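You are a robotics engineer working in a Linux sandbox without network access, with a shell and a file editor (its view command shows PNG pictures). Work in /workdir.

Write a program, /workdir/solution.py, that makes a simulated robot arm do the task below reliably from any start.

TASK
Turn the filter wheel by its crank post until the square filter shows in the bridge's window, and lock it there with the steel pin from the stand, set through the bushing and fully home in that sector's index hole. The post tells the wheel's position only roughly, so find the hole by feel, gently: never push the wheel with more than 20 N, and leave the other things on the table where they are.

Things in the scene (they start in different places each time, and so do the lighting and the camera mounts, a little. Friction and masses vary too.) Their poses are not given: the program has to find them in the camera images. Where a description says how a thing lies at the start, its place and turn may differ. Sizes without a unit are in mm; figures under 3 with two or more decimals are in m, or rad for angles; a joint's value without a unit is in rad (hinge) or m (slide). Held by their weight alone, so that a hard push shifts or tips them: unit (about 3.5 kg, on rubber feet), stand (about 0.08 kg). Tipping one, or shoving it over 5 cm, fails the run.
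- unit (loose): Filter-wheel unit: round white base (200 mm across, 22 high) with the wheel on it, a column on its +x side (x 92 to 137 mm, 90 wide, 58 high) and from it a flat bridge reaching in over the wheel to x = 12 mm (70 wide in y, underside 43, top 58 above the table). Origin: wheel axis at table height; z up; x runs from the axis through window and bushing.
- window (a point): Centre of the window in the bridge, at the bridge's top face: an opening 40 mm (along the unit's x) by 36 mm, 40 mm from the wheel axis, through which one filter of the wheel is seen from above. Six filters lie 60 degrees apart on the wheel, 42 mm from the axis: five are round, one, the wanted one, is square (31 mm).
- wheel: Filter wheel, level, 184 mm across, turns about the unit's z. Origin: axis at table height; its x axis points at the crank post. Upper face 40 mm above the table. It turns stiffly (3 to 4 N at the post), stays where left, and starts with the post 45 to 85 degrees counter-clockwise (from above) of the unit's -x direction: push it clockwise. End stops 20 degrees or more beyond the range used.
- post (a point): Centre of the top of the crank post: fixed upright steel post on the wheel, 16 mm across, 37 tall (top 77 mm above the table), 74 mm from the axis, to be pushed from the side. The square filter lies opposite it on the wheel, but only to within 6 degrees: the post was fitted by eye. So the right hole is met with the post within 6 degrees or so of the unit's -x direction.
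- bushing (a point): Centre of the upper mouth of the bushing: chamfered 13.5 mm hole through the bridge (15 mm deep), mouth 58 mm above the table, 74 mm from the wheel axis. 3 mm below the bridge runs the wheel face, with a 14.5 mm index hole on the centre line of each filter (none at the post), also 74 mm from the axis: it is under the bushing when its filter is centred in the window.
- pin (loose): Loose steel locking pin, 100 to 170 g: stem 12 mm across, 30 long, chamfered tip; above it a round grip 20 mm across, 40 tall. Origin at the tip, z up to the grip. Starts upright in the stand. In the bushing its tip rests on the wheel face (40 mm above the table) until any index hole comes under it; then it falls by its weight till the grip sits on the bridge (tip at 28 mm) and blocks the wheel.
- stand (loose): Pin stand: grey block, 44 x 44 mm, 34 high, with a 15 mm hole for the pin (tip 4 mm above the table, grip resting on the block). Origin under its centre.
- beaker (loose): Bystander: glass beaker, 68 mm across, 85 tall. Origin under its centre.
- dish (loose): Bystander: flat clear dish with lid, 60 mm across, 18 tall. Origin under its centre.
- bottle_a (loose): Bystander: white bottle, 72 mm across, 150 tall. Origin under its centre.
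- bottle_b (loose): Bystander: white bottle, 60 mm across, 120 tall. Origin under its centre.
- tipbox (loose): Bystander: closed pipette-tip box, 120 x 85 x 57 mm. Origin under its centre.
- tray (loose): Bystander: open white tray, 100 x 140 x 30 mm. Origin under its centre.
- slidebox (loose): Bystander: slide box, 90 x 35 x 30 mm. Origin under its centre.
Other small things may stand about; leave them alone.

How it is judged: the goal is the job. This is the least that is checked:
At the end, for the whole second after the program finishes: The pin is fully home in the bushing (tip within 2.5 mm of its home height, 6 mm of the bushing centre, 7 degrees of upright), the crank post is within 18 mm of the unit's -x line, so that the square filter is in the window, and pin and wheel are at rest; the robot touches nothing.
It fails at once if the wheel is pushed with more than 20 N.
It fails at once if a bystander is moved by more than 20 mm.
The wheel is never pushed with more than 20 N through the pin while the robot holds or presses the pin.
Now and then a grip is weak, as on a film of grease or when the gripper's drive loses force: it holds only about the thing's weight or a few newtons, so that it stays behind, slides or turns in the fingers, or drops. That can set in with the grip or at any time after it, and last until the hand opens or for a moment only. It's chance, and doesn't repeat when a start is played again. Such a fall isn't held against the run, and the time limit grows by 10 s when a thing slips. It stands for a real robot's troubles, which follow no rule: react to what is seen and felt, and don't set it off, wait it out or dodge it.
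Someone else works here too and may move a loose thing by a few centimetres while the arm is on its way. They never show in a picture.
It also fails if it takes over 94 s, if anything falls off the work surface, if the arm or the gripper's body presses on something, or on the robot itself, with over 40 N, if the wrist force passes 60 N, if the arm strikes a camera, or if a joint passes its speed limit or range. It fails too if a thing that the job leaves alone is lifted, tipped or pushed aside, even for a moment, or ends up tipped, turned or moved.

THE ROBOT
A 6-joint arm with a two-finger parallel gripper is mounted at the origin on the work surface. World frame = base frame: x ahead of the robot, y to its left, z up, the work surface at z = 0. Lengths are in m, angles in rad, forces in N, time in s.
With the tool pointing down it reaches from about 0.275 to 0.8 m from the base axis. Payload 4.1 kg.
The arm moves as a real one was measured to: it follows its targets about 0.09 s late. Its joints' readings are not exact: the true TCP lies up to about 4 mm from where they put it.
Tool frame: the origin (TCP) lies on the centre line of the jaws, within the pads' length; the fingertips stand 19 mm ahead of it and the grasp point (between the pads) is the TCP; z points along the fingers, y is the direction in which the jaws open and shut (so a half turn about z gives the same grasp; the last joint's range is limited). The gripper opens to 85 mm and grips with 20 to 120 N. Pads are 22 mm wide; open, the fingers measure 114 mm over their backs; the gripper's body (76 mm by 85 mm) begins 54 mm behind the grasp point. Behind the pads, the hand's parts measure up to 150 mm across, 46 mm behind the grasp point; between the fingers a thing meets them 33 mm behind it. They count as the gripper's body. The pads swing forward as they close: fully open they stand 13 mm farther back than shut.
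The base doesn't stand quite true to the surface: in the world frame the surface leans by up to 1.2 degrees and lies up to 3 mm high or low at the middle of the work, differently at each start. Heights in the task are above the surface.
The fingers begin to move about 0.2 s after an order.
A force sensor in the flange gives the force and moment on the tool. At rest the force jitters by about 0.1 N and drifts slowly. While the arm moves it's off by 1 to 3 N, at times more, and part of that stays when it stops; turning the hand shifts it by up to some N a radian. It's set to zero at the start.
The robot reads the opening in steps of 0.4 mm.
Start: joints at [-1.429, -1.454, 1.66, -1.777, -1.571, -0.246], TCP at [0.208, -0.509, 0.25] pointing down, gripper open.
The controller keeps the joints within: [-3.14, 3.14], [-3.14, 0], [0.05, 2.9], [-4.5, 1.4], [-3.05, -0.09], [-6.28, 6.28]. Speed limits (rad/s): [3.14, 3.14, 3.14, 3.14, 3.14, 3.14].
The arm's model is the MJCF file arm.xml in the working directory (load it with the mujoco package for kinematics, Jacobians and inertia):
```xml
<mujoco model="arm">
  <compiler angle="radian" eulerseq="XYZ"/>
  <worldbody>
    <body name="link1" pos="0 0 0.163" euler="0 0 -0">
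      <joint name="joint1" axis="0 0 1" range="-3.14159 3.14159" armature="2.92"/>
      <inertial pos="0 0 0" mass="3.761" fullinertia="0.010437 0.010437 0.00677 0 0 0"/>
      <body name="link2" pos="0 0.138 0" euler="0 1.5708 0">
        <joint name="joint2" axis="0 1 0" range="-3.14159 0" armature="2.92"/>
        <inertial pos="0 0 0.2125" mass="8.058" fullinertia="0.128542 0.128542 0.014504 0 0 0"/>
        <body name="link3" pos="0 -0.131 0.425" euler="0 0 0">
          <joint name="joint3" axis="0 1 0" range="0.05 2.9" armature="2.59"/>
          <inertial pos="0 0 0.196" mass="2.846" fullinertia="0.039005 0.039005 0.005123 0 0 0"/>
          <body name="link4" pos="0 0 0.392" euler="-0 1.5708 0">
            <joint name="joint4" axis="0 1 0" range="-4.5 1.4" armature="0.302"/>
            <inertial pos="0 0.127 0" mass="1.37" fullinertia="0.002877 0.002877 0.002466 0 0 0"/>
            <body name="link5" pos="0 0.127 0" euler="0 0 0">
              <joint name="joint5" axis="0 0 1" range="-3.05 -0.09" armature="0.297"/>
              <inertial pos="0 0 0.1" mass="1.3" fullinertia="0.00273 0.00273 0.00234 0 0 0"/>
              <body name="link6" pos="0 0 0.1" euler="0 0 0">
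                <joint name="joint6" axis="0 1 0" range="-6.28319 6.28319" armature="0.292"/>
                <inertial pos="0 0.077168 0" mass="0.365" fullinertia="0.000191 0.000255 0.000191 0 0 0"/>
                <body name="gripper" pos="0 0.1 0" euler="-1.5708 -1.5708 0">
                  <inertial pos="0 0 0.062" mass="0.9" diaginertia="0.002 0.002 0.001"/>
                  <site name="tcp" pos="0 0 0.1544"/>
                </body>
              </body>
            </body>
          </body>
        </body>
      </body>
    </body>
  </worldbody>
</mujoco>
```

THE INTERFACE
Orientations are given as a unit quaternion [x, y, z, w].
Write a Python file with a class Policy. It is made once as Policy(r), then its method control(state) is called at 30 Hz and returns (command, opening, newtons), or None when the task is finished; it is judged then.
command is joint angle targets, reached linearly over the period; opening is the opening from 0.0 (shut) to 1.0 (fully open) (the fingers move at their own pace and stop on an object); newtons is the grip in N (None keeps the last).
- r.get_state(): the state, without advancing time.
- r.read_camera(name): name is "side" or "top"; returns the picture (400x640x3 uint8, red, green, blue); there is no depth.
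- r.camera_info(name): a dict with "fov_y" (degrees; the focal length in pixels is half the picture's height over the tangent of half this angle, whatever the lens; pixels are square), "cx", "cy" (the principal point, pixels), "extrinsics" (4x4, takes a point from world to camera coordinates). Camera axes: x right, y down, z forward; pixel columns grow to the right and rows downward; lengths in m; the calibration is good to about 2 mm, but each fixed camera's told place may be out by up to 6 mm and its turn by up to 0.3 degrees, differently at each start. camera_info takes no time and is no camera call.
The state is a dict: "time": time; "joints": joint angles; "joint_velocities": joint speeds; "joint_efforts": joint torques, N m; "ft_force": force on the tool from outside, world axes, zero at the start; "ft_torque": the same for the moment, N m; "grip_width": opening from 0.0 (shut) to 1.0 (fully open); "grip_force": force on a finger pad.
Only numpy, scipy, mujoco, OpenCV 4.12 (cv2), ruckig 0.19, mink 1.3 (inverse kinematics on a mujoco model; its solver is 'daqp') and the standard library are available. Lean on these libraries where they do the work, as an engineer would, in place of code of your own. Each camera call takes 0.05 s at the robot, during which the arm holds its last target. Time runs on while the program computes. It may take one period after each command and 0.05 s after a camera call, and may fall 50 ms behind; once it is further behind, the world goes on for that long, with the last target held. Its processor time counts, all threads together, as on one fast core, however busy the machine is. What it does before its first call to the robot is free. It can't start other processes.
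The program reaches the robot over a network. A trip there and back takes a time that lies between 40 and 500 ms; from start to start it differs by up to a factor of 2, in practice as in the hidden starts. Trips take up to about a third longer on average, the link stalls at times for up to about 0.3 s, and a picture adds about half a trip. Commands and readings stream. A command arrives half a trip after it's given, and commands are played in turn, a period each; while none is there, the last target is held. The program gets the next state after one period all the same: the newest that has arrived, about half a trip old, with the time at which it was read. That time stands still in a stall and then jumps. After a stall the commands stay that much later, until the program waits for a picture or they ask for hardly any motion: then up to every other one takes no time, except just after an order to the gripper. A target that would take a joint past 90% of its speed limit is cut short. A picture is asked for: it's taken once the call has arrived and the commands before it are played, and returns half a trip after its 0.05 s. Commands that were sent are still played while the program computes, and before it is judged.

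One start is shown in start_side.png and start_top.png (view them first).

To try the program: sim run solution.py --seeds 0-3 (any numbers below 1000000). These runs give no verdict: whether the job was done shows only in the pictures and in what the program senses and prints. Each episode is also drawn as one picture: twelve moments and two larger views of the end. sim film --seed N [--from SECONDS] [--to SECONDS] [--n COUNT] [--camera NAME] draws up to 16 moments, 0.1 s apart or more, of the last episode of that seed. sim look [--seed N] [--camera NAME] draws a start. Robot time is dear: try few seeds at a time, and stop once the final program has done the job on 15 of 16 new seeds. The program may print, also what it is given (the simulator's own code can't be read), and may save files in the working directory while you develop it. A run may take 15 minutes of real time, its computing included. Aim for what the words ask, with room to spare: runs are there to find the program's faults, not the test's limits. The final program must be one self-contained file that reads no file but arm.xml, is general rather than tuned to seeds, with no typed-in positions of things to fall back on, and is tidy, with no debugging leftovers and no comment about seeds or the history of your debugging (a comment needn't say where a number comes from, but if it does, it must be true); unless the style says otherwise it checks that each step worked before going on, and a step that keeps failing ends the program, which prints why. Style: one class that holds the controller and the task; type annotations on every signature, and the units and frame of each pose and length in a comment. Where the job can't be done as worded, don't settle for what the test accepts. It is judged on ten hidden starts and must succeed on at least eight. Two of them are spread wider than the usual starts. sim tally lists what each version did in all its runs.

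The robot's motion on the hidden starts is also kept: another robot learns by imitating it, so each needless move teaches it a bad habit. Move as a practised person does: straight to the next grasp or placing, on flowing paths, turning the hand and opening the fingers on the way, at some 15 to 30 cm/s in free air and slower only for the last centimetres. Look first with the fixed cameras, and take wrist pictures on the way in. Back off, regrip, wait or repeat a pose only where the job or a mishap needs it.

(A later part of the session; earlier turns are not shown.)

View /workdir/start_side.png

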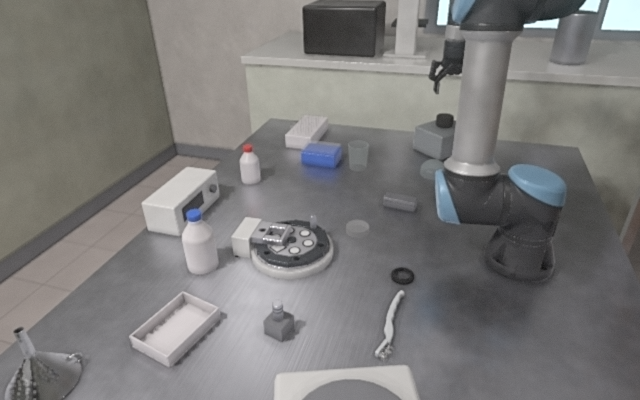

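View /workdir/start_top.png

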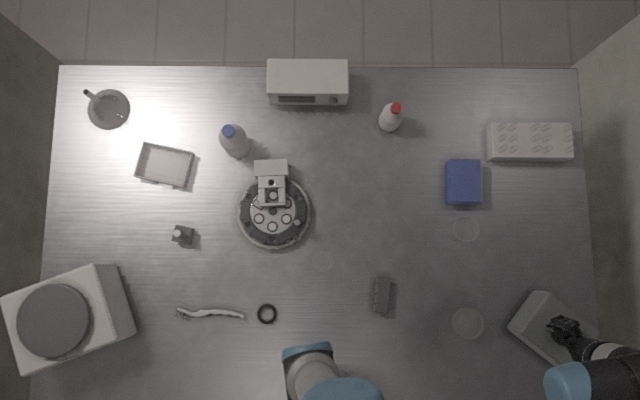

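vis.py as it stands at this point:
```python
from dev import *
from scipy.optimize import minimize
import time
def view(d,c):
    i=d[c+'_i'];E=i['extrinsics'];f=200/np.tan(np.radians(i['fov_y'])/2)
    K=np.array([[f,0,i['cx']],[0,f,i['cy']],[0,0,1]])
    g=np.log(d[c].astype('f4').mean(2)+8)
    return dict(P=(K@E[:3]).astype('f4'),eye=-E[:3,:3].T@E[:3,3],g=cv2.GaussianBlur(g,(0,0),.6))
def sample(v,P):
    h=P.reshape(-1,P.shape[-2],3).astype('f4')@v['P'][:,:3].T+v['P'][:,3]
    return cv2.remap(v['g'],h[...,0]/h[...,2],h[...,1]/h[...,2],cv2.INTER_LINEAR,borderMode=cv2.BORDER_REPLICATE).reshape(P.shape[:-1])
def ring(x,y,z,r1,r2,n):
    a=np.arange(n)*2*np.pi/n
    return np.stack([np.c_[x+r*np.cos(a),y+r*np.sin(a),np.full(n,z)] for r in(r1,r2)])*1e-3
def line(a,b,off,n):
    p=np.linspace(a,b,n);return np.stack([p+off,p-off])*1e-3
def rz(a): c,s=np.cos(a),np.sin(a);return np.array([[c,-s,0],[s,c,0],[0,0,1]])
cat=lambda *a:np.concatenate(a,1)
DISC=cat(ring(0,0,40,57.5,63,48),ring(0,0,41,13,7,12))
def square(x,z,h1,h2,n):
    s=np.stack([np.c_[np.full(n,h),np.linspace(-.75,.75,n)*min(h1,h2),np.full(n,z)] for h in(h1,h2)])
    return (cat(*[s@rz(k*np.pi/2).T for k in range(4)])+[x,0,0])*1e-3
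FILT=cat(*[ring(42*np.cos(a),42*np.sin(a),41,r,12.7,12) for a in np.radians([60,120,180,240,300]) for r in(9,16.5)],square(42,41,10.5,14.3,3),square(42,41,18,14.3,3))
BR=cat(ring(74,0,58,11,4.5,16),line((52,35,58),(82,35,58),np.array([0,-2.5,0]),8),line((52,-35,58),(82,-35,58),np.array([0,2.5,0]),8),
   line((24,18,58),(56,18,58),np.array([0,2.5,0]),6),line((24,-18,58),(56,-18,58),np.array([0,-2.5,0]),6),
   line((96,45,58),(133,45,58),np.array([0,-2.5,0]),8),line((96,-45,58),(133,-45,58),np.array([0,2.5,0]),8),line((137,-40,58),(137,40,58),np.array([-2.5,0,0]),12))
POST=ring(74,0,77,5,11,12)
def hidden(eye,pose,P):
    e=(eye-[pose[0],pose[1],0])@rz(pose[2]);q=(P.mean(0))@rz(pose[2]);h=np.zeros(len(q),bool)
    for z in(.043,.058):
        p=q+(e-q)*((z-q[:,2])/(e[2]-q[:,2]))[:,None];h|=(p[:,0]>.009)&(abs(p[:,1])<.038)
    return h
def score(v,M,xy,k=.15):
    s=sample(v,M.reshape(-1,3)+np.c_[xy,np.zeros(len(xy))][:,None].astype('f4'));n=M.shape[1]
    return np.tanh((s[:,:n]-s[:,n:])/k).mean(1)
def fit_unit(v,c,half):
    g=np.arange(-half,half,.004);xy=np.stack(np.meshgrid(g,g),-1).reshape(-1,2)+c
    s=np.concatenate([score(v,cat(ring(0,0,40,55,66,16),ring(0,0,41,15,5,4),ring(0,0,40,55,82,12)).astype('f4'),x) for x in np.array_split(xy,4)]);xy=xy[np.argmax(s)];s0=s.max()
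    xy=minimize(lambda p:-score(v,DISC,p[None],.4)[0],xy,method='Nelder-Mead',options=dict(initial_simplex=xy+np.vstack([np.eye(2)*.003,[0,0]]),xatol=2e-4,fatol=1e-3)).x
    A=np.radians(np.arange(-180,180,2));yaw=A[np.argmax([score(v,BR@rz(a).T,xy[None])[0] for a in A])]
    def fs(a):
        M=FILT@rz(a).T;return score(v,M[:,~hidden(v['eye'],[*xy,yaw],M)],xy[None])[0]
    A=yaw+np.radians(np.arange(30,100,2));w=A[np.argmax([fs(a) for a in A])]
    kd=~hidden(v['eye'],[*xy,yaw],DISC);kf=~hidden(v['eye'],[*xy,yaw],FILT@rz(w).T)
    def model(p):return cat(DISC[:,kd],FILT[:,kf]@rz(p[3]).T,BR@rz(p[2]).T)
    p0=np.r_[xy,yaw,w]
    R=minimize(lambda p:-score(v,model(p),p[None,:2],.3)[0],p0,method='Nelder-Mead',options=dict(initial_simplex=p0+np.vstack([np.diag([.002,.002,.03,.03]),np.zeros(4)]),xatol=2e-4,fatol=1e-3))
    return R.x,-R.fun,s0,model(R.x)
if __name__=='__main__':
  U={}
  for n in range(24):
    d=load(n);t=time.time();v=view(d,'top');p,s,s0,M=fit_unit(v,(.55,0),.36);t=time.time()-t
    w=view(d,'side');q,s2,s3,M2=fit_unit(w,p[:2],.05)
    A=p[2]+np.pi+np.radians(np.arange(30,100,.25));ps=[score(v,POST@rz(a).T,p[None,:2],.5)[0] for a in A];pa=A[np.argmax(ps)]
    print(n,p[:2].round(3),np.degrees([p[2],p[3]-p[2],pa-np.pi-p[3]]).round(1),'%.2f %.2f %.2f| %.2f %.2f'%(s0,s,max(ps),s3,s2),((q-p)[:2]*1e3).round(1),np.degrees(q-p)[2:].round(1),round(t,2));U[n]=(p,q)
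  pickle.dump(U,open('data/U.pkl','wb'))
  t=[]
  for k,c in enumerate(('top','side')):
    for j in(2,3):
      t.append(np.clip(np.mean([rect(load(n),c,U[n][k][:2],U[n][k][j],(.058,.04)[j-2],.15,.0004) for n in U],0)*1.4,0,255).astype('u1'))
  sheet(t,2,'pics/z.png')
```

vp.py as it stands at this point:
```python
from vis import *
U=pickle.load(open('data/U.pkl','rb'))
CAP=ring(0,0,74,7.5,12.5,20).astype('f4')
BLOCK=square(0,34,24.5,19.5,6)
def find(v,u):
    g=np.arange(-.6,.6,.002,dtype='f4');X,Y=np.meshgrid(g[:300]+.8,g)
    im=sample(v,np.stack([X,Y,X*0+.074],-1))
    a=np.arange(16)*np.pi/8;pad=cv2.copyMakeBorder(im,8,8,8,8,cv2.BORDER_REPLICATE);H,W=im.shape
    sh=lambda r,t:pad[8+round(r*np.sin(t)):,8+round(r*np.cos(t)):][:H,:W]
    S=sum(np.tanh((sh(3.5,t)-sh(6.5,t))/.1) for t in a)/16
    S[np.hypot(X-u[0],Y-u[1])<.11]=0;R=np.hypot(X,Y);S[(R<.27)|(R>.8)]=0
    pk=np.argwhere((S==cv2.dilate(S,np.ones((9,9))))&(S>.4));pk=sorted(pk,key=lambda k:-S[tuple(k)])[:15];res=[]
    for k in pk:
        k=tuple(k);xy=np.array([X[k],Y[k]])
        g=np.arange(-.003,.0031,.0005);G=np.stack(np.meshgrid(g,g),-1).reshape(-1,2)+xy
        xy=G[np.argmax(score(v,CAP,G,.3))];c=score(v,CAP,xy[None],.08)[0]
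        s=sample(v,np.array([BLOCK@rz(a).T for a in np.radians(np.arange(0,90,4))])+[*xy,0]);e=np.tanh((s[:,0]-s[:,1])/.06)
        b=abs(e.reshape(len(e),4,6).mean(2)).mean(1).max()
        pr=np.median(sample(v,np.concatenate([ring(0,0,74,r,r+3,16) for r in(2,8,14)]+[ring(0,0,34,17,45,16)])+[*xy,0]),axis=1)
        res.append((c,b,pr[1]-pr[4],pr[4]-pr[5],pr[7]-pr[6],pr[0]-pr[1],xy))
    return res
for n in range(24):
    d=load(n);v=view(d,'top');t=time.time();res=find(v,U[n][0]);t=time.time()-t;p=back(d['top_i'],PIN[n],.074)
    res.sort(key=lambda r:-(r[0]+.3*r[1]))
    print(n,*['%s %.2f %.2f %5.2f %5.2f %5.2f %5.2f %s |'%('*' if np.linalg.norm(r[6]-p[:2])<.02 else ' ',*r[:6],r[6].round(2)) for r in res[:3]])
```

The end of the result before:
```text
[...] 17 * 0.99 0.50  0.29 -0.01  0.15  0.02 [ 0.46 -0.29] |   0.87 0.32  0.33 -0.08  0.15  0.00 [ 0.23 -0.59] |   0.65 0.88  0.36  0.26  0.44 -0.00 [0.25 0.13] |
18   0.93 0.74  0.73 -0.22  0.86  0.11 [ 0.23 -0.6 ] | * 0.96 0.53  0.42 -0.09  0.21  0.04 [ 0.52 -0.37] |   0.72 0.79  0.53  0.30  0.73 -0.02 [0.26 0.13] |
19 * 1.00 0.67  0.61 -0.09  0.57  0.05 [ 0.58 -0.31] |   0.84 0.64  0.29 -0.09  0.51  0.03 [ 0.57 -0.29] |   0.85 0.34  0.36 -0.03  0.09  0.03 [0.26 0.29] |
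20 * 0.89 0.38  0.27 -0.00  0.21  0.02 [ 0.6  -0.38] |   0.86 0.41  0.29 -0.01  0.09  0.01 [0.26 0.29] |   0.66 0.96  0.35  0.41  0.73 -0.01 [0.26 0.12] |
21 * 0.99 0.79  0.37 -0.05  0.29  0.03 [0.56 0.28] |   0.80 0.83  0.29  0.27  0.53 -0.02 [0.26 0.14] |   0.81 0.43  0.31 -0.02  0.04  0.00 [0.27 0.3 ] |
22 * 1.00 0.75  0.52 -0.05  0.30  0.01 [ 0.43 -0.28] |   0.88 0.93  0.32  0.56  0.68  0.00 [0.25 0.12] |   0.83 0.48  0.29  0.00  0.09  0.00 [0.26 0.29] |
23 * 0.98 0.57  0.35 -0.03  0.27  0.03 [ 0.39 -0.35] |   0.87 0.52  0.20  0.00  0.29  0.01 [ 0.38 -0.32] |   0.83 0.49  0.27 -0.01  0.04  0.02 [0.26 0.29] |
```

```bash
cd /workdir; cat > exp.py <<'E'
import sys;sys.path.insert(0,'/workdir')
import numpy as np,mujoco,mink,pickle,cv2
#INC
class Policy:
    def __init__(s,r):
        s.r=r;s.m=mujoco.MjModel.from_xml_path('arm.xml');s.d=mujoco.MjData(s.m);s.cfg=mink.Configuration(s.m)
        s.ft=mink.FrameTask('tcp','site',1.,1.);s.log=[];s.pics=[];s.st=r.get_state();s.cfg.update(s.st['joints'])
        s.p=s.fk(s.st['joints']);s.op=1.;s.g=s.task();s.tag=''
    def fk(s,q):
        s.d.qpos[:]=q;mujoco.mj_kinematics(s.m,s.d);R=s.d.site_xmat[0].reshape(3,3);return np.r_[s.d.site_xpos[0],np.arctan2(R[1,0],R[0,0])]
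    def control(s,st):
        s.st=st
        try: next(s.g)
        except StopIteration:
            pickle.dump((s.log,s.pics),open('data/exp.pkl','wb'));return None
        s.ft.set_target(mink.SE3.from_rotation_and_translation(mink.SO3.from_matrix(rz(s.p[3])@np.diag([1.,-1,-1])),s.p[:3]))
        for _ in range(3): s.cfg.integrate_inplace(mink.solve_ik(s.cfg,[s.ft],1.,'daqp',damping=1e-8),1.)
        s.log.append((s.tag,st,s.p.copy(),s.fk(st['joints'])))
        return s.cfg.q,s.op,40.
    def look(s):
        d={}
        for c in('top','side'):d[c]=s.r.read_camera(c);d[c+'_i']=s.r.camera_info(c)
        d['q']=s.st['joints'];d['p']=s.p.copy();d['tag']=s.tag;s.pics.append(d);return d
    def mv(s,p,v=.2):
        a=s.p.copy();p=np.array(p);n=int(30*max(.5,1.6*np.linalg.norm((p-a)[:3])/v,abs(p-a)[3]))
        for t in np.arange(1,n+1)/n: s.p=a+(p-a)*t**3*(10-15*t+6*t*t);yield
    def wait(s,n):
        for _ in range(n):yield
    def task(s):
        d=s.look();print(s.p);v=view(d,'top');u=fit_unit(v,(.55,0),.36)[0];u2=fit_unit(view(d,'side'),u[:2],.05)[0]
        res=[r for r in find(v,u) if r[3]<.15 and r[6][0]>.3];pin=max(res,key=lambda r:r[0])[6]
        A=u[2]+np.pi+np.radians(np.arange(30,100,.25));a=A[np.argmax([score(v,POST@rz(a).T,u[None,:2],.5)[0] for a in A])]
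        print(u,u2,pin,a);off=np.r_[(u2-u)[0]*.45,(u2-u)[1]*.15];c=u[:2]+off;pin=pin+off
        k=round((s.p[3]-a)/np.pi+.2)*np.pi
        def at(a,lead,z):return np.r_[c+.074*np.array([np.cos(a),np.sin(a)])+lead*np.array([np.sin(a),-np.cos(a)]),z,a+k]
        s.op=.55;s.tag='go';yield from s.mv(at(a,0,.15));yield from s.wait(5);s.look();s.tag='down'
        yield from s.mv(at(a,0,.076),.1);yield from s.wait(12);s.tag='touch'
        L=.085*.55/2-.008
        for l in np.arange(0,L,.0005): s.p=at(a,l,.076);yield
        s.tag='push';e=u[2]+np.pi+np.radians(20)
        for b in np.arange(a,e,-.001/.074): s.p=at(b,L,.076);yield
        s.tag='rest';yield from s.wait(15);s.look();s.tag='up'
        yield from s.mv(at(b,L-.008,.076));yield from s.mv(at(b,L-.008,.15));y=s.p[3]
        s.tag='topin';yield from s.mv(np.r_[pin,.15,y]);yield from s.wait(5);s.look()
        s.tag='down2';yield from s.mv(np.r_[pin,.068,y],.1);yield from s.wait(10);s.look();s.tag='close';s.op=0;yield from s.wait(35)
        s.tag='lift';yield from s.mv(np.r_[pin,.18,y],.1);yield from s.wait(10)
        bu=c+.074*np.array([np.cos(u[2]),np.sin(u[2])]);s.tag='carry'
        yield from s.mv(np.r_[bu,.18,y]);yield from s.mv(np.r_[bu,.14,y]);s.tag='hov';yield from s.wait(15);s.look();f0=s.st['ft_force'];s.tag='ins'
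        while s.p[2]>.095 and np.linalg.norm(s.st['ft_force']-f0)<3: s.p[2]-=.00015;yield
        s.tag='hold';yield from s.wait(20);s.look()
E
cat > mkexp.py <<'E'
v=open('vis.py').read();v=v[v.index('from scipy'):v.index("if __name__")];p=open('vp.py').read();p=p[p.index('CAP='):p.index('for n in range(24)')]
open('exp_.py','w').write(open('exp.py').read().replace('#INC',v+p))
E
python mkexp.py; sim run exp_.py --seeds 0; cp data/exp.pkl data/exp0.pkl
cat > plog.py <<'E'
import pickle,sys,numpy as np
np.set_printoptions(precision=2,suppress=True,linewidth=200,floatmode='fixed')
L,P=pickle.load(open(sys.argv[1],'rb'));step=int(sys.argv[2]);tags=sys.argv[3:]
for i,(t,s,p,m) in enumerate(L):
    if i%step==0 and(not tags or t in tags):print(t,'%.2f'%s['time'],(p[:3]*1e3).round(1),(p-m)[:3]*1e3,'F',s['ft_force'],'T',s['ft_torque']*100,'%.1f %.2f'%(s['grip_width']*85,s['grip_force']))
E
python plog.py data/exp0.pkl 4
```

```text
seed 0: ran (34.48 s, 0.12 s of it while the program computed)
  peaks (forces smoothed over 0.04 s; joint_speed as a share of its limit): {'wrist_N': 11.68, 'joint_speed': 0.27}
  printed:
    [ 0.20798243 -0.50913659  0.25029953 -1.18298033]
    [ 0.50098891  0.05034796 -0.24818544  1.06184548] [ 0.49269702  0.05438607 -0.23500529  1.06348892] [0.42950388 0.41051713] 4.263490678270571
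seed 0 drawn, picture: /workdir/pics/film_25_0.png
1 run
go 0.00 [ 208.00 -509.10  250.30] [ 0.00  0.00 -0.00] F [0.00 0.00 0.00] T [-0.00 -0.05  0.03] 84.9 0.00
go 0.69 [ 208.10 -508.90  250.30] [ 0.12  0.25 -0.05] F [-0.16 -0.07  0.11] T [-0.63  0.44  0.13] 84.9 0.00
go 0.82 [ 208.70 -507.80  250.00] [ 0.67  1.30 -0.27] F [-0.09 -0.07  0.03] T [-0.72 -0.29  0.33] 84.9 0.00
go 0.96 [ 210.00 -505.30  249.50] [ 1.79  3.43 -0.69] F [-0.09 -0.28  0.11] T [-1.40 -0.18  0.38] 77.2 0.00
go 1.09 [ 212.20 -501.10  248.70] [ 3.37  6.47 -1.30] F [-0.09 -0.19 -0.05] T [-2.27  1.70 -0.48] 58.7 0.00
go 1.23 [ 215.50 -494.60  247.40] [ 5.31 10.19 -2.05] F [ 0.33 -0.41 -0.17] T [-3.25  0.76  0.02] 46.8 0.00
go 1.36 [ 220.10 -485.90  245.60] [ 7.51 14.40 -2.90] F [-0.69  0.42 -0.46] T [-2.79  3.22  0.27] 46.8 0.00
go 1.49 [ 226.00 -474.60  243.30] [ 9.86 18.92 -3.83] F [-0.01 -0.05 -0.31] T [-3.56  1.20 -0.03] 46.8 0.00
go 1.62 [ 233.10 -460.90  240.50] [12.28 23.57 -4.78] F [0.18 0.47 0.47] T [-1.34  0.82  0.13] 46.8 0.00
go 1.76 [ 241.50 -444.70  237.20] [14.68 28.21 -5.72] F [-0.25  0.34 -1.37] T [-1.50  1.90  0.45] 46.8 0.00
go 1.89 [ 251.20 -426.20  233.40] [17.01 32.69 -6.63] F [ 1.01  0.04 -0.05] T [-2.00  0.81  0.85] 46.8 0.00
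go 2.02 [ 262.00 -405.60  229.20] [19.18 36.88 -7.49] F [ 0.84  0.29 -1.14] T [-0.76  0.09  1.26] 46.8 0.00
go 2.16 [ 273.70 -383.00  224.70] [21.14 40.70 -8.27] F [-0.16 -0.07 -0.79] T [-1.88 -0.66  0.46] 46.8 0.00
go 2.29 [ 286.30 -358.80  219.70] [22.86 44.03 -8.95] F [0.71 0.31 0.13] T [-1.40  0.40 -0.12] 46.8 0.00
go 2.42 [ 299.70 -333.20  214.50] [24.28 46.80 -9.53] F [ 0.46 -0.40 -0.73] T [-2.89 -0.59 -0.99] 46.8 0.00
go 2.56 [ 313.50 -306.70  209.10] [25.38 48.95 -9.96] F [ 0.78 -0.47  0.32] T [-2.19 -1.97  0.23] 46.8 0.00
go 2.69 [ 327.60 -279.50  203.60] [ 26.14  50.44 -10.27] F [-0.02 -0.87 -0.51] T [-3.98 -0.33 -0.44] 46.8 0.00
go 2.83 [ 341.90 -252.10  198.10] [ 26.54  51.24 -10.43] F [ 0.75 -0.30  0.43] T [-4.57 -3.23 -0.44] 46.8 0.00
go 2.96 [ 356.10 -224.90  192.50] [ 26.56  51.31 -10.44] F [ 0.82 -0.73  0.41] T [-2.73 -2.24  0.01] 46.8 0.00
go 3.09 [ 370.00 -198.20  187.10] [ 26.22  50.67 -10.31] F [1.27 0.86 0.15] T [-2.56 -2.54 -0.92] 46.8 0.00
go 3.23 [ 383.50 -172.30  181.80] [ 25.52  49.31 -10.03] F [ 1.46 -2.31  0.86] T [-3.41 -5.11 -0.20] 46.8 0.00
go 3.36 [ 396.30 -147.80  176.80] [24.48 47.29 -9.62] F [ 1.19 -2.52 -0.76] T [-3.87 -3.71 -1.02] 46.8 0.00
go 3.49 [ 408.30 -124.70  172.20] [23.10 44.64 -9.09] F [ 1.59 -0.13 -1.02] T [-1.67 -4.01  0.01] 46.8 0.00
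go 3.62 [ 419.30 -103.60  167.90] [21.44 41.40 -8.43] F [ 1.55 -1.95 -1.61] T [-4.12 -7.02 -0.68] 46.8 0.00
go 3.76 [429.30 -84.50 164.00] [19.52 37.67 -7.67] F [ 2.83 -1.61  0.68] T [-2.34 -8.30  0.38] 46.8 0.00
go 3.89 [438.00 -67.80 160.60] [17.39 33.53 -6.82] F [ 2.83 -1.28 -0.86] T [-3.14 -8.49 -0.52] 46.8 0.00
go 4.03 [445.50 -53.40 157.70] [15.10 29.09 -5.92] F [ 2.25 -0.36 -0.18] T [-0.13 -9.60  0.57] 46.8 0.00
go 4.16 [451.70 -41.60 155.30] [12.71 24.47 -4.97] F [ 2.68 -2.82 -0.61] T [-1.02 -8.87  0.95] 46.8 0.00
go 4.29 [456.60 -32.20 153.30] [10.30 19.80 -4.02] F [ 2.34 -1.56 -0.35] T [ -2.78 -10.01   0.02] 46.8 0.00
go 4.42 [460.20 -25.20 151.90] [ 7.94 15.23 -3.09] F [ 2.36 -1.45 -0.35] T [ -1.97 -10.67   0.19] 46.8 0.00
go 4.56 [462.70 -20.40 151.00] [ 5.71 10.95 -2.22] F [ 3.11 -0.98 -0.99] T [-3.73 -9.20  0.98] 46.8 0.00
go 4.69 [464.20 -17.50 150.40] [ 3.72  7.11 -1.43] F [ 2.41 -2.26  0.08] T [ -3.34 -10.04   0.54] 46.8 0.00
go 4.83 [464.90 -16.10 150.10] [ 2.06  3.93 -0.81] F [ 2.74 -1.98 -0.78] T [-4.25 -9.83  0.91] 46.8 0.00
go 4.96 [465.10 -15.70 150.00] [ 0.85  1.62 -0.32] F [ 2.38 -1.78 -0.73] T [-4.22 -7.54  0.15] 46.8 0.00
go 5.09 [465.10 -15.70 150.00] [ 0.20  0.37 -0.07] F [ 2.52 -2.12 -0.47] T [-5.83 -8.27  0.95] 46.8 0.00
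down 5.22 [465.10 -15.70 150.00] [ 0.02  0.02 -0.02] F [ 2.28 -2.47 -0.02] T [-7.84 -7.53 -1.01] 46.8 0.00
down 5.86 [465.10 -15.70 148.30] [ 0.00  0.01 -1.72] F [ 2.31 -2.36  0.01] T [-7.65 -8.04 -0.44] 46.8 0.00
down 5.99 [465.10 -15.70 141.80] [-0.01  0.01 -8.09] F [ 2.45 -2.02  0.09] T [-7.53 -6.79  0.15] 46.8 0.00
down 6.12 [465.10 -15.70 130.10] [ -0.08   0.02 -17.46] F [ 2.59 -1.74 -0.13] T [-5.71 -9.20  0.38] 46.8 0.00
down 6.26 [465.10 -15.70 115.00] [ -0.11   0.03 -25.34] F [ 2.17 -2.33  0.16] T [-6.22 -8.97  0.38] 46.8 0.00
down 6.39 [465.10 -15.70  99.50] [ -0.11   0.03 -28.70] F [ 2.82 -2.48  0.08] T [-6.87 -9.62  0.25] 46.8 0.00
down 6.53 [465.10 -15.70  86.70] [ -0.07   0.02 -26.31] F [ 2.36 -3.01 -0.44] T [-7.14 -9.83  0.42] 46.8 0.00
down 6.66 [465.10 -15.70  78.80] [ -0.01   0.01 -19.02] F [ 4.01 -1.26 -0.16] T [ -3.21 -10.13   0.99] 46.8 0.00
down 6.79 [465.10 -15.70  76.10] [ 0.06 -0.01 -9.55] F [ 2.18 -2.16 -0.45] T [-5.45 -7.79  0.28] 46.8 0.00
down 6.92 [465.10 -15.70  76.00] [ 0.04 -0.00 -2.55] F [ 2.39 -1.34  0.44] T [ -5.65 -10.16   1.08] 46.8 0.00
down 7.06 [465.10 -15.70  76.00] [ 0.07 -0.02 -0.16] F [ 2.40 -2.02 -0.37] T [-6.35 -7.38  0.03] 46.8 0.00
down 7.19 [465.10 -15.70  76.00] [ 0.01 -0.01  0.02] F [ 2.54 -1.74  0.02] T [-4.25 -8.20 -0.18] 46.8 0.00
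touch 7.33 [464.70 -15.50  76.00] [-0.45  0.22  0.00] F [ 2.61 -1.68 -0.05] T [-5.00 -7.78 -0.62] 46.8 0.00
touch 7.46 [462.90 -14.60  76.00] [-2.25  1.08  0.00] F [ 2.38 -1.75 -0.06] T [-6.07 -7.96  0.37] 46.8 0.00
touch 7.59 [461.10 -13.80  76.00] [-3.32  1.61  0.01] F [ 3.02 -1.52 -0.42] T [ -5.38 -10.97   0.80] 46.8 0.00
touch 7.72 [459.30 -12.90  76.00] [-3.38  1.63  0.01] F [ 3.02 -1.37 -0.85] T [ -3.96 -10.63   1.99] 46.8 0.00
touch 7.86 [457.50 -12.00  76.00] [-3.38  1.64  0.00] F [ 3.77 -1.88  0.26] T [ -5.77 -13.05   1.13] 46.8 0.00
touch 7.99 [455.70 -11.20  76.00] [-3.38  1.63 -0.00] F [ 2.80 -2.40 -0.24] T [ -6.70 -10.16   0.83] 46.8 0.00
touch 8.12 [453.90 -10.30  76.00] [-3.38  1.63 -0.00] F [ 3.11 -1.58  0.01] T [ -5.11 -10.63   1.01] 46.8 0.00
touch 8.26 [452.10  -9.40  76.00] [-3.38  1.63  0.00] F [ 3.22 -2.29  0.06] T [-6.98 -9.28 -0.12] 46.8 0.00
push 8.39 [449.70  -7.80  76.00] [-3.97  2.41 -0.00] F [ 2.54 -2.32  0.36] T [-6.62 -9.19  0.53] 46.8 0.00
push 8.53 [446.60  -5.10  76.00] [-5.44  4.29 -0.07] F [ 5.94 -3.57 -2.64] T [-43.78 -78.97   2.57] 46.8 1.60
push 8.66 [443.60  -2.30  76.00] [-5.76  5.23 -0.01] F [ 5.71 -4.68 -2.98] T [-39.28 -79.17   2.40] 46.8 1.61
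push 8.79 [440.80   0.70  76.00] [-5.54  5.54 -0.02] F [ 6.82 -3.43 -2.71] T [-30.17 -84.74   3.20] 46.8 1.59
push 8.93 [438.20   3.80  76.00] [-5.25  5.77 -0.03] F [ 6.39 -3.45 -1.97] T [-17.97 -93.82   5.51] 46.8 1.56
push 9.06 [435.70   7.10  76.00] [-5.02  6.01 -0.10] F [ 6.04 -3.26 -2.31] T [  -3.92 -103.29    7.23] 46.8 1.52
push 9.19 [433.50  10.40  76.00] [-4.73  6.25 -0.13] F [ 7.46 -4.71 -1.12] T [ -15.28 -107.10    7.69] 46.8 1.51
push 9.32 [431.40  13.90  76.00] [-4.42  6.50 -0.17] F [ 8.15 -2.95 -1.13] T [  -7.68 -114.39    9.14] 46.8 1.52
push 9.46 [429.50  17.60  76.00] [-4.09  6.74 -0.20] F [ 7.41 -4.82 -0.29] T [ -23.45 -111.78    8.95] 46.8 1.52
push 9.59 [427.70  21.30  76.00] [-3.75  6.95 -0.22] F [ 8.22 -4.50  0.36] T [ -24.98 -113.21    8.10] 46.8 1.50
push 9.72 [426.20  25.10  76.00] [-3.39  7.15 -0.25] F [ 7.65 -5.47 -0.71] T [ -35.99 -113.72    9.92] 46.8 1.51
push 9.86 [425.00  28.90  76.00] [-3.03  7.33 -0.27] F [ 7.08 -5.26  0.26] T [ -36.19 -116.10    9.26] 46.8 1.53
push 9.99 [423.90  32.90  76.00] [-2.65  7.49 -0.28] F [ 6.58 -5.36 -0.47] T [ -46.51 -112.32    9.31] 46.8 1.54
push 10.12 [423.00  36.90  76.00] [-2.25  7.61 -0.29] F [ 8.23 -5.16  0.05] T [ -50.46 -110.78   10.39] 46.8 1.52
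push 10.26 [422.30  40.90  76.00] [-1.84  7.72 -0.29] F [ 6.47 -7.02  0.02] T [ -61.52 -108.11    8.74] 46.8 1.54
push 10.39 [421.90  45.00  76.00] [-1.44  7.80 -0.29] F [ 6.87 -6.66 -0.36] T [ -64.45 -102.06    9.73] 46.8 1.54
push 10.53 [421.70  49.10  76.00] [-1.01  7.86 -0.29] F [ 6.36 -8.19  0.79] T [-73.59 -97.93   9.34] 46.8 1.54
push 10.66 [421.70  53.10  76.00] [-0.59  7.90 -0.28] F [ 7.84 -9.22  0.95] T [ -79.47 -101.61   11.32] 46.8 1.55
push 10.79 [421.90  57.20  76.00] [-0.18  7.91 -0.28] F [ 5.38 -9.49  1.02] T [-83.81 -91.85  10.02] 46.8 1.54
rest 10.93 [422.00  58.20  76.00] [-0.11  4.86 -0.28] F [ 6.23 -9.60 -0.25] T [-88.22 -90.90  10.27] 46.8 1.55
rest 11.06 [422.00  58.20  76.00] [-0.31  1.05 -0.27] F [ 5.94 -8.89  0.97] T [-83.70 -77.74  10.03] 46.8 1.43
rest 11.19 [422.00  58.20  76.00] [-0.35  0.27 -0.26] F [ 5.03 -9.28  0.25] T [-87.87 -77.61   9.27] 46.8 1.41
rest 11.32 [422.00  58.20  76.00] [-0.36  0.25 -0.25] F [ 4.97 -9.42  0.08] T [-88.59 -78.99  10.10] 46.8 1.40
up 11.95 [422.10  57.30  76.00] [-0.24 -0.71 -0.25] F [ 5.08 -9.46 -0.08] T [-86.95 -76.37   9.11] 46.8 1.39
up 12.08 [422.50  53.80  76.00] [ 0.14 -4.12 -0.24] F [ 4.55 -9.03  0.29] T [-77.59 -62.67   8.76] 46.8 1.19
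up 12.22 [422.80  50.70  76.00] [ 0.64 -6.00 -0.02] F [ 2.48 -6.31 -0.54] T [-18.22  -8.69   3.60] 46.8 0.00
up 12.35 [422.90  50.30  76.10] [ 0.33 -3.04  0.14] F [ 2.80 -5.49  0.10] T [-19.98  -8.01   3.22] 46.8 0.00
up 12.48 [422.90  50.30  87.50] [ 0.04 -0.46 11.50] F [ 3.43 -6.01 -0.01] T [-21.62 -12.27   4.29] 46.8 0.00
up 12.62 [422.90  50.30 117.10] [ 0.14 -0.02 39.99] F [ 3.08 -5.90 -1.04] T [-20.71 -11.29   3.60] 46.8 0.00
up 12.75 [422.90  50.30 143.40] [ 0.30 -0.02 52.13] F [ 1.75 -6.39 -0.66] T [-19.22  -8.73   3.91] 46.8 0.00
up 12.88 [422.90  50.30 150.00] [-0.15  0.03 29.32] F [ 2.09 -5.54  0.26] T [-19.41 -10.02   3.23] 46.8 0.00
topin 13.02 [422.90  50.60 150.00] [-0.41  0.39  5.76] F [ 3.74 -7.62  0.31] T [-22.27 -11.33   4.65] 46.8 0.00
topin 13.15 [422.90  52.80 150.00] [-0.17  2.51  0.09] F [ 3.31 -6.34 -0.26] T [-20.55 -10.08   3.91] 46.8 0.00
topin 13.28 [423.00  58.10 150.00] [ 0.02  7.27 -0.04] F [ 2.68 -7.16 -0.69] T [-25.37  -9.21   3.69] 46.8 0.00
topin 13.42 [423.00  67.50 150.00] [ 0.10 14.06 -0.01] F [ 2.31 -5.99 -0.08] T [-23.01  -6.17   2.83] 46.8 0.00
topin 13.55 [423.10  81.30 150.00] [ 0.16 22.00 -0.01] F [ 2.82 -6.31 -0.46] T [-24.44  -9.81   3.83] 46.8 0.00
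topin 13.68 [423.30  99.50 150.00] [ 0.21 30.32  0.00] F [ 3.36 -6.86 -0.06] T [-26.60  -8.71   3.72] 46.8 0.00
topin 13.82 [423.50 121.90 150.00] [ 0.26 38.35  0.03] F [ 2.17 -7.85 -0.51] T [-27.39  -8.63   3.39] 46.8 0.00
topin 13.95 [423.70 147.90 150.00] [ 0.29 45.56 -0.00] F [ 1.21 -6.82  0.59] T [-25.18  -7.57   3.62] 46.8 0.00
topin 14.08 [423.90 176.60 150.00] [ 0.31 51.48 -0.02] F [ 2.69 -6.37  1.46] T [-26.66  -9.18   3.50] 46.8 0.00
topin 14.22 [424.10 207.20 150.00] [ 0.31 55.78 -0.03] F [ 3.20 -7.04 -0.29] T [-24.93  -7.80   3.41] 46.8 0.00
topin 14.35 [424.40 238.60 150.00] [ 0.31 58.23 -0.04] F [ 3.62 -6.14 -0.43] T [-21.12 -12.35   4.11] 46.8 0.00
topin 14.48 [424.60 269.70 150.00] [ 0.31 58.68 -0.05] F [ 2.57 -6.29  0.63] T [-23.56  -9.43   3.44] 46.8 0.00
topin 14.62 [424.90 299.50 150.00] [ 0.30 57.12 -0.05] F [ 2.57 -7.12 -0.46] T [-21.99  -9.71   3.57] 46.8 0.00
topin 14.75 [425.10 326.90 150.00] [ 0.28 53.62 -0.05] F [ 2.87 -6.98 -0.43] T [-20.85 -10.10   3.94] 46.8 0.00
topin 14.88 [425.30 351.20 150.00] [ 0.25 48.36 -0.05] F [ 2.84 -7.56 -1.34] T [-19.54 -11.90   4.73] 46.8 0.00
topin 15.02 [425.50 371.50 150.00] [ 0.24 41.67 -0.03] F [ 2.67 -7.36 -1.31] T [-19.35 -12.15   4.60] 46.8 0.00
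topin 15.15 [425.60 387.60 150.00] [ 0.20 33.92 -0.03] F [ 1.94 -5.89 -0.49] T [-19.45  -9.41   4.13] 46.8 0.00
topin 15.28 [425.70 399.10 150.00] [ 0.17 25.64 -0.00] F [ 3.39 -6.27 -0.44] T [-19.01 -11.56   4.88] 46.8 0.00
topin 15.42 [425.70 406.40 150.00] [ 0.12 17.44  0.01] F [ 2.44 -6.60  0.64] T [-17.31  -8.02   3.34] 46.8 0.00
topin 15.55 [425.80 410.00 150.00] [ 0.09 10.05  0.02] F [ 2.78 -7.31 -0.88] T [-18.38  -9.95   4.72] 46.8 0.00
topin 15.68 [425.80 411.10 150.00] [0.05 4.27 0.01] F [ 4.09 -5.94 -0.47] T [-16.36 -11.56   4.34] 46.8 0.00
topin 15.82 [425.80 411.10 150.00] [0.03 1.00 0.03] F [ 2.83 -6.25 -0.46] T [-18.84  -9.08   3.70] 46.8 0.00
down2 15.95 [425.80 411.10 150.00] [0.02 0.07 0.01] F [ 2.58 -5.77 -0.32] T [-18.86  -7.73   3.06] 46.8 0.00
down2 16.58 [425.80 411.10 148.60] [ 0.00 -0.01 -1.41] F [ 2.55 -5.88 -0.18] T [-19.43  -8.63   3.03] 46.8 0.00
down2 16.72 [425.80 411.10 143.10] [-0.02 -0.00 -6.80] F [ 2.41 -5.58 -0.22] T [-18.93  -7.79   3.37] 46.8 0.00
down2 16.85 [425.80 411.10 132.80] [ -0.05  -0.03 -15.19] F [ 2.95 -6.17  0.70] T [-20.53  -8.17   4.51] 46.8 0.00
down2 16.98 [425.80 411.10 118.70] [ -0.06  -0.04 -23.11] F [ 3.51 -6.47  0.80] T [-22.36 -10.82   4.42] 46.8 0.00
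down2 17.12 [425.80 411.10 103.10] [ -0.08  -0.05 -27.97] F [ 3.07 -5.94  1.18] T [-21.60  -9.89   3.91] 46.8 0.00
down2 17.25 [425.80 411.10  88.40] [ -0.06  -0.04 -28.36] F [ 2.55 -6.69  0.22] T [-22.13  -9.35   3.70] 46.8 0.00
down2 17.38 [425.80 411.10  77.10] [ -0.03  -0.02 -24.20] F [ 3.25 -7.15 -0.73] T [-22.44 -10.84   3.83] 46.8 0.00
down2 17.52 [425.80 411.10  70.30] [  0.02   0.01 -16.63] F [ 2.99 -5.65 -1.63] T [-21.14  -8.72   3.65] 46.8 0.00
down2 17.65 [425.80 411.10  68.10] [ 0.05  0.04 -8.10] F [ 2.90 -6.30 -1.20] T [-22.64  -8.92   2.80] 46.8 0.00
down2 17.78 [425.80 411.10  68.00] [ 0.06  0.05 -2.03] F [ 2.55 -5.84  0.18] T [-19.62  -9.44   3.80] 46.8 0.00
down2 17.92 [425.80 411.10  68.00] [ 0.05  0.04 -0.09] F [ 3.09 -5.73 -0.28] T [-19.43 -10.21   4.15] 46.8 0.00
down2 18.05 [425.80 411.10  68.00] [0.01 0.00 0.01] F [ 3.33 -6.05  0.20] T [-19.92 -11.28   3.42] 46.8 0.00
close 18.68 [425.80 411.10  68.00] [-0.01  0.00 -0.00] F [ 3.20 -5.99  0.23] T [-20.87 -10.13   4.34] 46.8 0.00
close 18.82 [425.80 411.10  68.00] [-0.00  0.00 -0.00] F [ 3.22 -5.93  0.13] T [-20.52 -11.28   3.85] 46.8 0.00
close 18.95 [425.80 411.10  68.00] [0.00 0.00 0.00] F [ 3.37 -6.02 -0.10] T [-20.32 -11.41   4.23] 43.3 0.00
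close 19.08 [425.80 411.10  68.00] [-0.02  0.03 -0.01] F [ 3.20 -6.39  0.05] T [-24.07 -10.89   4.41] 23.8 0.03
close 19.22 [425.80 411.10  68.00] [-0.08 -0.04 -0.14] F [ 3.14 -5.95  1.58] T [-21.31  -6.67   4.13] 18.9 39.41
close 19.35 [425.80 411.10  68.00] [-0.07 -0.05 -0.14] F [ 3.07 -6.07  1.60] T [-21.28  -7.63   3.76] 18.9 39.41
close 19.48 [425.80 411.10  68.00] [-0.09 -0.04 -0.14] F [ 3.04 -5.97  1.31] T [-22.24  -7.72   3.75] 18.9 39.41
close 19.62 [425.80 411.10  68.00] [-0.08 -0.04 -0.14] F [ 3.15 -6.05  1.75] T [-21.42  -7.74   4.59] 18.9 39.41
lift 19.75 [425.80 411.10  68.00] [-0.08 -0.04 -0.13] F [ 3.08 -6.14  1.54] T [-21.85  -7.42   3.71] 18.9 39.41
lift 19.88 [425.80 411.10  68.80] [-0.08 -0.04  0.68] F [ 3.11 -5.97  1.73] T [-21.46  -7.66   4.25] 18.9 39.41
lift 20.02 [425.80 411.10  72.20] [-0.07 -0.03  4.00] F [ 3.55 -5.53  0.01] T [-12.53 -19.49   3.37] 18.9 39.32
lift 20.15 [425.80 411.10  79.00] [0.12 0.06 9.98] F [ 3.39 -6.14 -1.38] T [-17.89 -10.86   4.61] 18.9 39.11
lift 20.28 [425.80 411.10  89.50] [ 0.13  0.08 16.62] F [ 2.69 -7.01 -1.94] T [-21.58  -9.20   3.71] 18.9 39.11
lift 20.42 [425.80 411.10 102.80] [ 0.12  0.07 22.67] F [ 3.70 -6.20 -2.33] T [-19.77 -12.14   4.25] 18.9 39.11
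lift 20.55 [425.80 411.10 118.10] [ 0.11  0.07 27.13] F [ 3.28 -6.72 -2.47] T [-20.64 -12.31   4.38] 18.9 39.11
lift 20.68 [425.80 411.10 133.80] [ 0.08  0.05 29.30] F [ 3.50 -6.58 -2.94] T [-19.56 -10.20   4.10] 18.9 39.11
lift 20.82 [425.80 411.10 148.70] [ 0.05  0.03 28.85] F [ 2.31 -6.80 -1.97] T [-21.57  -8.50   3.39] 18.9 39.11
lift 20.95 [425.80 411.10 161.50] [ 0.03  0.01 25.88] F [ 2.72 -6.55 -1.48] T [-19.55 -11.50   3.98] 18.9 39.11
lift 21.08 [425.80 411.10 171.00] [ 0.01  0.00 20.80] F [ 3.49 -7.09 -1.53] T [-20.66 -10.22   4.37] 18.9 39.11
lift 21.22 [425.80 411.10 177.00] [ 0.00 -0.00 14.43] F [ 4.22 -6.66 -0.70] T [-19.70 -11.18   3.38] 18.9 39.11
lift 21.35 [425.80 411.10 179.60] [-0.01  0.00  7.90] F [ 3.06 -6.62 -0.74] T [-21.26  -9.75   4.52] 18.9 39.11
lift 21.48 [425.80 411.10 180.00] [0.01 0.00 2.81] F [ 2.68 -5.86 -2.03] T [-17.27  -9.53   3.65] 18.9 39.11
lift 21.62 [425.80 411.10 180.00] [0.02 0.02 0.51] F [ 3.17 -6.13 -2.36] T [-19.36 -10.27   3.57] 18.9 39.11
lift 21.75 [425.80 411.10 180.00] [0.04 0.02 0.12] F [ 3.25 -5.56 -2.72] T [-17.54 -11.06   3.98] 18.9 39.11
carry 21.88 [425.80 411.10 180.00] [ 0.07 -0.00  0.14] F [ 3.30 -5.92 -2.26] T [-18.14 -11.61   4.43] 18.9 39.11
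carry 22.02 [426.10 410.30 180.00] [ 0.37 -0.79  0.13] F [ 3.44 -5.94 -2.54] T [-17.17 -11.53   4.19] 18.9 39.11
carry 22.15 [427.10 407.60 180.00] [ 1.32 -3.35  0.14] F [ 3.17 -5.71 -2.62] T [-16.93 -11.66   4.01] 18.9 39.11
carry 22.28 [429.20 402.10 180.00] [ 3.06 -7.88  0.15] F [ 2.85 -5.49 -2.25] T [-14.71  -9.07   3.73] 18.9 39.11
carry 22.42 [432.60 393.20 180.00] [  5.28 -13.71   0.15] F [ 2.79 -5.30 -1.89] T [-13.88  -9.62   3.52] 18.9 39.11
carry 22.55 [437.30 380.60 180.00] [  7.77 -20.31   0.15] F [ 2.65 -6.17 -2.40] T [-15.80  -8.55   3.63] 18.9 39.11
carry 22.68 [443.50 364.40 180.00] [ 10.36 -27.19   0.14] F [ 2.41 -6.11 -1.56] T [-14.30  -7.96   3.97] 18.9 39.11
carry 22.82 [450.90 344.70 180.00] [ 12.90 -33.91   0.14] F [ 2.95 -4.67 -1.64] T [-14.08  -6.37   3.69] 18.9 39.11
carry 22.95 [459.60 321.80 180.00] [ 15.23 -40.11   0.14] F [ 2.01 -5.23 -1.24] T [-16.49  -8.77   4.50] 18.9 39.11
carry 23.08 [469.20 296.40 180.00] [ 17.23 -45.49   0.12] F [ 2.21 -5.69 -0.84] T [-16.43 -10.18   4.53] 18.9 39.11
carry 23.22 [479.60 268.90 180.00] [ 18.83 -49.77   0.12] F [ 2.59 -5.67 -0.96] T [-16.44  -8.72   3.49] 18.9 39.11
carry 23.35 [490.50 240.20 180.00] [ 19.95 -52.78   0.12] F [ 2.96 -5.32 -1.52] T [-15.99  -8.18   3.40] 18.9 39.12
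carry 23.48 [501.50 211.00 180.00] [ 20.56 -54.40   0.12] F [ 3.04 -5.42 -1.28] T [-16.80  -9.56   3.55] 18.9 39.12
carry 23.62 [512.50 182.10 180.00] [ 20.54 -54.55   0.05] F [ 2.91 -5.81 -1.94] T [-17.89  -8.01   3.48] 18.9 39.12
carry 23.75 [523.00 154.20 180.00] [ 20.08 -53.21   0.11] F [ 1.90 -5.22 -1.26] T [-18.50  -8.41   3.39] 18.9 39.12
carry 23.88 [532.90 128.20 180.00] [ 19.05 -50.46   0.11] F [ 3.26 -6.00 -1.95] T [-19.62 -10.62   3.94] 18.9 39.12
carry 24.02 [541.80 104.60 180.00] [ 17.52 -46.41   0.12] F [ 2.83 -5.41 -2.28] T [-21.26 -11.94   4.11] 18.9 39.12
carry 24.15 [549.60  84.10 180.00] [ 15.59 -41.23   0.12] F [ 2.64 -5.51 -0.94] T [-21.63 -11.99   3.74] 18.9 39.12
carry 24.28 [556.00  67.00 180.00] [ 13.30 -35.16   0.12] F [ 3.74 -6.03 -0.99] T [-23.36 -10.70   3.67] 18.9 39.12
carry 24.42 [561.10  53.50 180.00] [ 10.80 -28.50   0.12] F [ 2.87 -6.61 -0.84] T [-24.45 -10.53   3.08] 18.9 39.12
carry 24.55 [564.80  43.70 180.00] [  8.21 -21.61   0.13] F [ 3.22 -5.67 -1.17] T [-20.45 -10.87   3.53] 18.9 39.12
carry 24.68 [567.20  37.40 180.00] [  5.70 -14.92   0.15] F [ 2.06 -5.37 -1.10] T [-21.79 -10.07   3.15] 18.9 39.12
carry 24.82 [568.50  34.00 180.00] [ 3.43 -8.90  0.15] F [ 2.75 -6.37 -2.19] T [-22.96 -12.39   4.11] 18.9 39.12
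carry 24.95 [568.90  32.90 180.00] [ 1.62 -4.11  0.15] F [ 2.98 -6.16 -1.84] T [-22.16 -10.48   3.44] 18.9 39.12
carry 25.08 [569.00  32.80 179.90] [ 0.50 -1.15  0.04] F [ 2.95 -5.77 -2.44] T [-19.86 -11.02   3.42] 18.9 39.13
carry 25.22 [569.00  32.80 171.60] [ 0.12 -0.12 -8.25] F [ 2.92 -6.03 -1.88] T [-19.78  -9.73   3.38] 18.9 39.13
carry 25.35 [569.00  32.80 152.70] [ -0.02  -0.00 -26.37] F [ 2.27 -5.91 -1.15] T [-18.29  -8.85   3.61] 18.9 39.13
carry 25.48 [569.00  32.80 140.80] [ -0.16   0.02 -28.14] F [ 3.14 -6.12 -0.03] T [-22.19 -10.12   3.86] 18.9 39.12
hov 25.62 [569.00  32.80 140.00] [  0.08  -0.02 -10.80] F [ 3.30 -6.61 -1.88] T [-20.37 -10.04   4.42] 18.9 39.12
hov 25.75 [569.00  32.80 140.00] [ 0.23 -0.03 -0.81] F [ 2.54 -6.05 -0.96] T [-20.38 -10.72   4.21] 18.9 39.12
hov 25.88 [569.00  32.80 140.00] [ 0.12 -0.02  0.18] F [ 2.73 -6.12 -0.90] T [-20.49  -9.24   3.73] 18.9 39.12
hov 26.02 [569.00  32.80 140.00] [ 0.08 -0.02  0.14] F [ 2.79 -6.21 -0.71] T [-21.14  -9.56   3.53] 18.9 39.12
ins 26.65 [569.00  32.80 139.50] [ 0.08 -0.01 -0.32] F [ 2.82 -6.38 -0.70] T [-21.78  -9.75   3.34] 18.9 39.12
ins 26.78 [569.00  32.80 138.90] [ 0.07 -0.01 -0.89] F [ 2.85 -6.60 -0.56] T [-20.45 -10.07   3.98] 18.9 39.12
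ins 26.92 [569.00  32.80 138.30] [ 0.08 -0.02 -0.99] F [ 2.63 -6.48 -0.99] T [-22.41  -8.78   3.86] 18.9 39.12
ins 27.05 [569.00  32.80 137.70] [ 0.08 -0.01 -0.99] F [ 2.82 -6.36 -1.14] T [-19.89  -9.76   3.93] 18.9 39.12
ins 27.18 [569.00  32.80 137.10] [ 0.08 -0.02 -0.99] F [ 3.17 -6.19 -1.17] T [-20.10 -10.96   4.40] 18.9 39.12
ins 27.32 [569.00  32.80 136.50] [ 0.08 -0.02 -1.00] F [ 3.44 -6.00 -1.79] T [-19.10 -11.40   4.86] 18.9 39.12
ins 27.45 [569.00  32.80 135.90] [ 0.07 -0.02 -1.00] F [ 3.46 -6.14 -1.13] T [-19.96 -12.46   4.75] 18.9 39.12
ins 27.58 [569.00  32.80 135.30] [ 0.07 -0.01 -1.00] F [ 3.20 -5.90 -0.99] T [-19.20 -10.41   4.57] 18.9 39.12
ins 27.72 [569.00  32.80 134.70] [ 0.08 -0.02 -1.00] F [ 3.01 -5.91 -1.55] T [-19.29 -10.49   3.35] 18.9 39.12
ins 27.85 [569.00  32.80 134.10] [ 0.08 -0.01 -1.00] F [ 2.25 -6.13 -1.18] T [-20.86  -8.20   3.82] 18.9 39.12
ins 27.98 [569.00  32.80 133.50] [ 0.08 -0.02 -1.00] F [ 2.17 -6.38 -1.27] T [-19.97  -8.07   3.53] 18.9 39.12
ins 28.12 [569.00  32.80 132.90] [ 0.08 -0.01 -0.99] F [ 2.41 -6.04 -1.01] T [-20.26  -7.98   3.29] 18.9 39.12
ins 28.25 [569.00  32.80 132.30] [ 0.08 -0.02 -1.00] F [ 2.58 -6.24 -1.69] T [-19.83  -9.30   3.93] 18.9 39.12
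ins 28.38 [569.00  32.80 131.70] [ 0.08 -0.02 -1.00] F [ 3.19 -6.28 -1.15] T [-20.02 -10.66   3.83] 18.9 39.12
ins 28.52 [569.00  32.80 131.10] [ 0.08 -0.01 -1.00] F [ 3.07 -6.63 -1.24] T [-20.45 -11.62   4.25] 18.9 39.12
ins 28.65 [569.00  32.80 130.50] [ 0.08 -0.01 -0.99] F [ 3.96 -6.20 -1.24] T [-19.41 -13.23   4.54] 18.9 39.12
ins 28.78 [569.00  32.80 129.90] [ 0.08 -0.02 -0.99] F [ 3.32 -5.71 -1.08] T [-19.31 -12.59   4.37] 18.9 39.12
ins 28.92 [569.00  32.80 129.30] [ 0.08 -0.02 -1.00] F [ 3.02 -5.98 -1.35] T [-19.05 -10.12   4.12] 18.9 39.12
ins 29.05 [569.00  32.80 128.70] [ 0.07 -0.01 -1.01] F [ 2.92 -5.95 -1.27] T [-19.75 -10.61   4.64] 18.9 39.12
ins 29.18 [569.00  32.80 128.10] [ 0.08 -0.02 -1.00] F [ 2.80 -6.48 -1.31] T [-21.27 -10.58   4.07] 18.9 39.12
ins 29.32 [569.00  32.80 127.50] [ 0.08 -0.02 -1.00] F [ 3.02 -6.42 -1.19] T [-21.10 -10.36   3.97] 18.9 39.12
ins 29.45 [569.00  32.80 126.90] [ 0.07 -0.01 -1.00] F [ 2.96 -6.32 -1.51] T [-20.69 -11.91   4.50] 18.9 39.12
ins 29.58 [569.00  32.80 126.30] [ 0.08 -0.02 -1.00] F [ 2.46 -5.99 -1.56] T [-20.15  -8.86   4.03] 18.9 39.12
ins 29.72 [569.00  32.80 125.70] [ 0.09 -0.02 -0.99] F [ 3.16 -6.28 -1.99] T [-19.49 -11.64   4.16] 18.9 39.12
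ins 29.85 [569.00  32.80 125.10] [ 0.08 -0.01 -0.99] F [ 3.33 -5.63 -1.72] T [-19.25 -10.87   4.90] 18.9 39.12
ins 29.98 [569.00  32.80 124.50] [ 0.08 -0.01 -1.00] F [ 3.28 -5.66 -1.24] T [-19.61  -9.91   3.77] 18.9 39.12
ins 30.12 [569.00  32.80 123.90] [ 0.08 -0.01 -0.99] F [ 3.04 -6.19 -1.13] T [-20.65  -9.14   2.92] 18.9 39.12
ins 30.15 [569.00  32.80 123.30] [ 0.08 -0.02 -1.44] F [ 2.99 -6.15 -0.92] T [-20.66 -11.22   3.19] 18.9 39.12
ins 30.38 [569.00  32.80 122.70] [ 0.09 -0.01 -1.23] F [ 3.43 -6.01 -1.59] T [-19.79 -11.42   4.45] 18.9 39.12
ins 30.52 [569.00  32.80 122.10] [ 0.07 -0.01 -1.68] F [ 3.55 -6.27 -1.09] T [-20.01 -11.95   4.17] 18.9 39.12
ins 30.65 [569.00  32.80 121.50] [ 0.08 -0.01 -1.71] F [ 3.32 -6.08 -1.18] T [-20.75 -10.90   4.47] 18.9 39.12
ins 30.78 [569.00  32.80 120.90] [ 0.07 -0.02 -1.72] F [ 3.32 -5.75 -0.67] T [-21.09 -11.56   4.67] 18.9 39.12
ins 30.92 [569.00  32.80 120.30] [ 0.08 -0.01 -1.71] F [ 3.04 -6.44 -0.53] T [-21.28 -10.38   4.24] 18.9 39.12
ins 31.05 [569.00  32.80 119.70] [ 0.08 -0.01 -1.71] F [ 3.06 -6.35 -1.04] T [-22.56 -11.11   4.05] 18.9 39.12
ins 31.18 [569.00  32.80 119.10] [ 0.07 -0.02 -1.71] F [ 3.28 -6.33 -0.85] T [-20.85 -11.46   4.61] 18.9 39.12
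ins 31.32 [569.00  32.80 118.50] [ 0.07 -0.02 -1.71] F [ 3.66 -6.32 -1.31] T [-20.45 -12.15   4.22] 18.9 39.12
ins 31.45 [569.00  32.80 117.90] [ 0.08 -0.02 -1.71] F [ 3.35 -6.43 -1.06] T [-20.61 -11.79   4.91] 18.9 39.12
ins 31.58 [569.00  32.80 117.30] [ 0.08 -0.02 -1.71] F [ 2.92 -6.26 -1.25] T [-21.08  -9.89   3.67] 18.9 39.12
ins 31.72 [569.00  32.80 116.70] [ 0.08 -0.02 -1.71] F [ 3.12 -6.04 -1.12] T [-21.01 -10.38   3.79] 18.9 39.12
ins 31.85 [569.00  32.80 116.10] [ 0.02 -0.01 -1.81] F [ 2.75 -5.86  1.82] T [-17.25   2.59   4.54] 18.9 39.27
hold 31.98 [569.00  32.80 116.00] [-0.11  0.01 -1.61] F [ 2.72 -6.26  4.74] T [-19.10  10.64   4.38] 18.9 39.55
hold 32.12 [569.00  32.80 116.00] [-0.26  0.04 -1.29] F [ 1.69 -5.98  8.40] T [-12.96  36.32   4.50] 18.9 39.95
hold 32.25 [569.00  32.80 116.00] [-0.41  0.07 -0.98] F [ 1.40 -6.11 11.49] T [-12.41  47.24   3.95] 18.9 40.33
hold 32.38 [569.00  32.80 116.00] [-0.45  0.07 -0.90] F [ 1.08 -5.93 11.78] T [-11.74  51.06   4.46] 18.9 40.36
hold 32.52 [569.00  32.80 116.00] [-0.45  0.06 -0.89] F [ 1.07 -5.86 11.86] T [-12.23  51.79   4.60] 18.9 40.36
```

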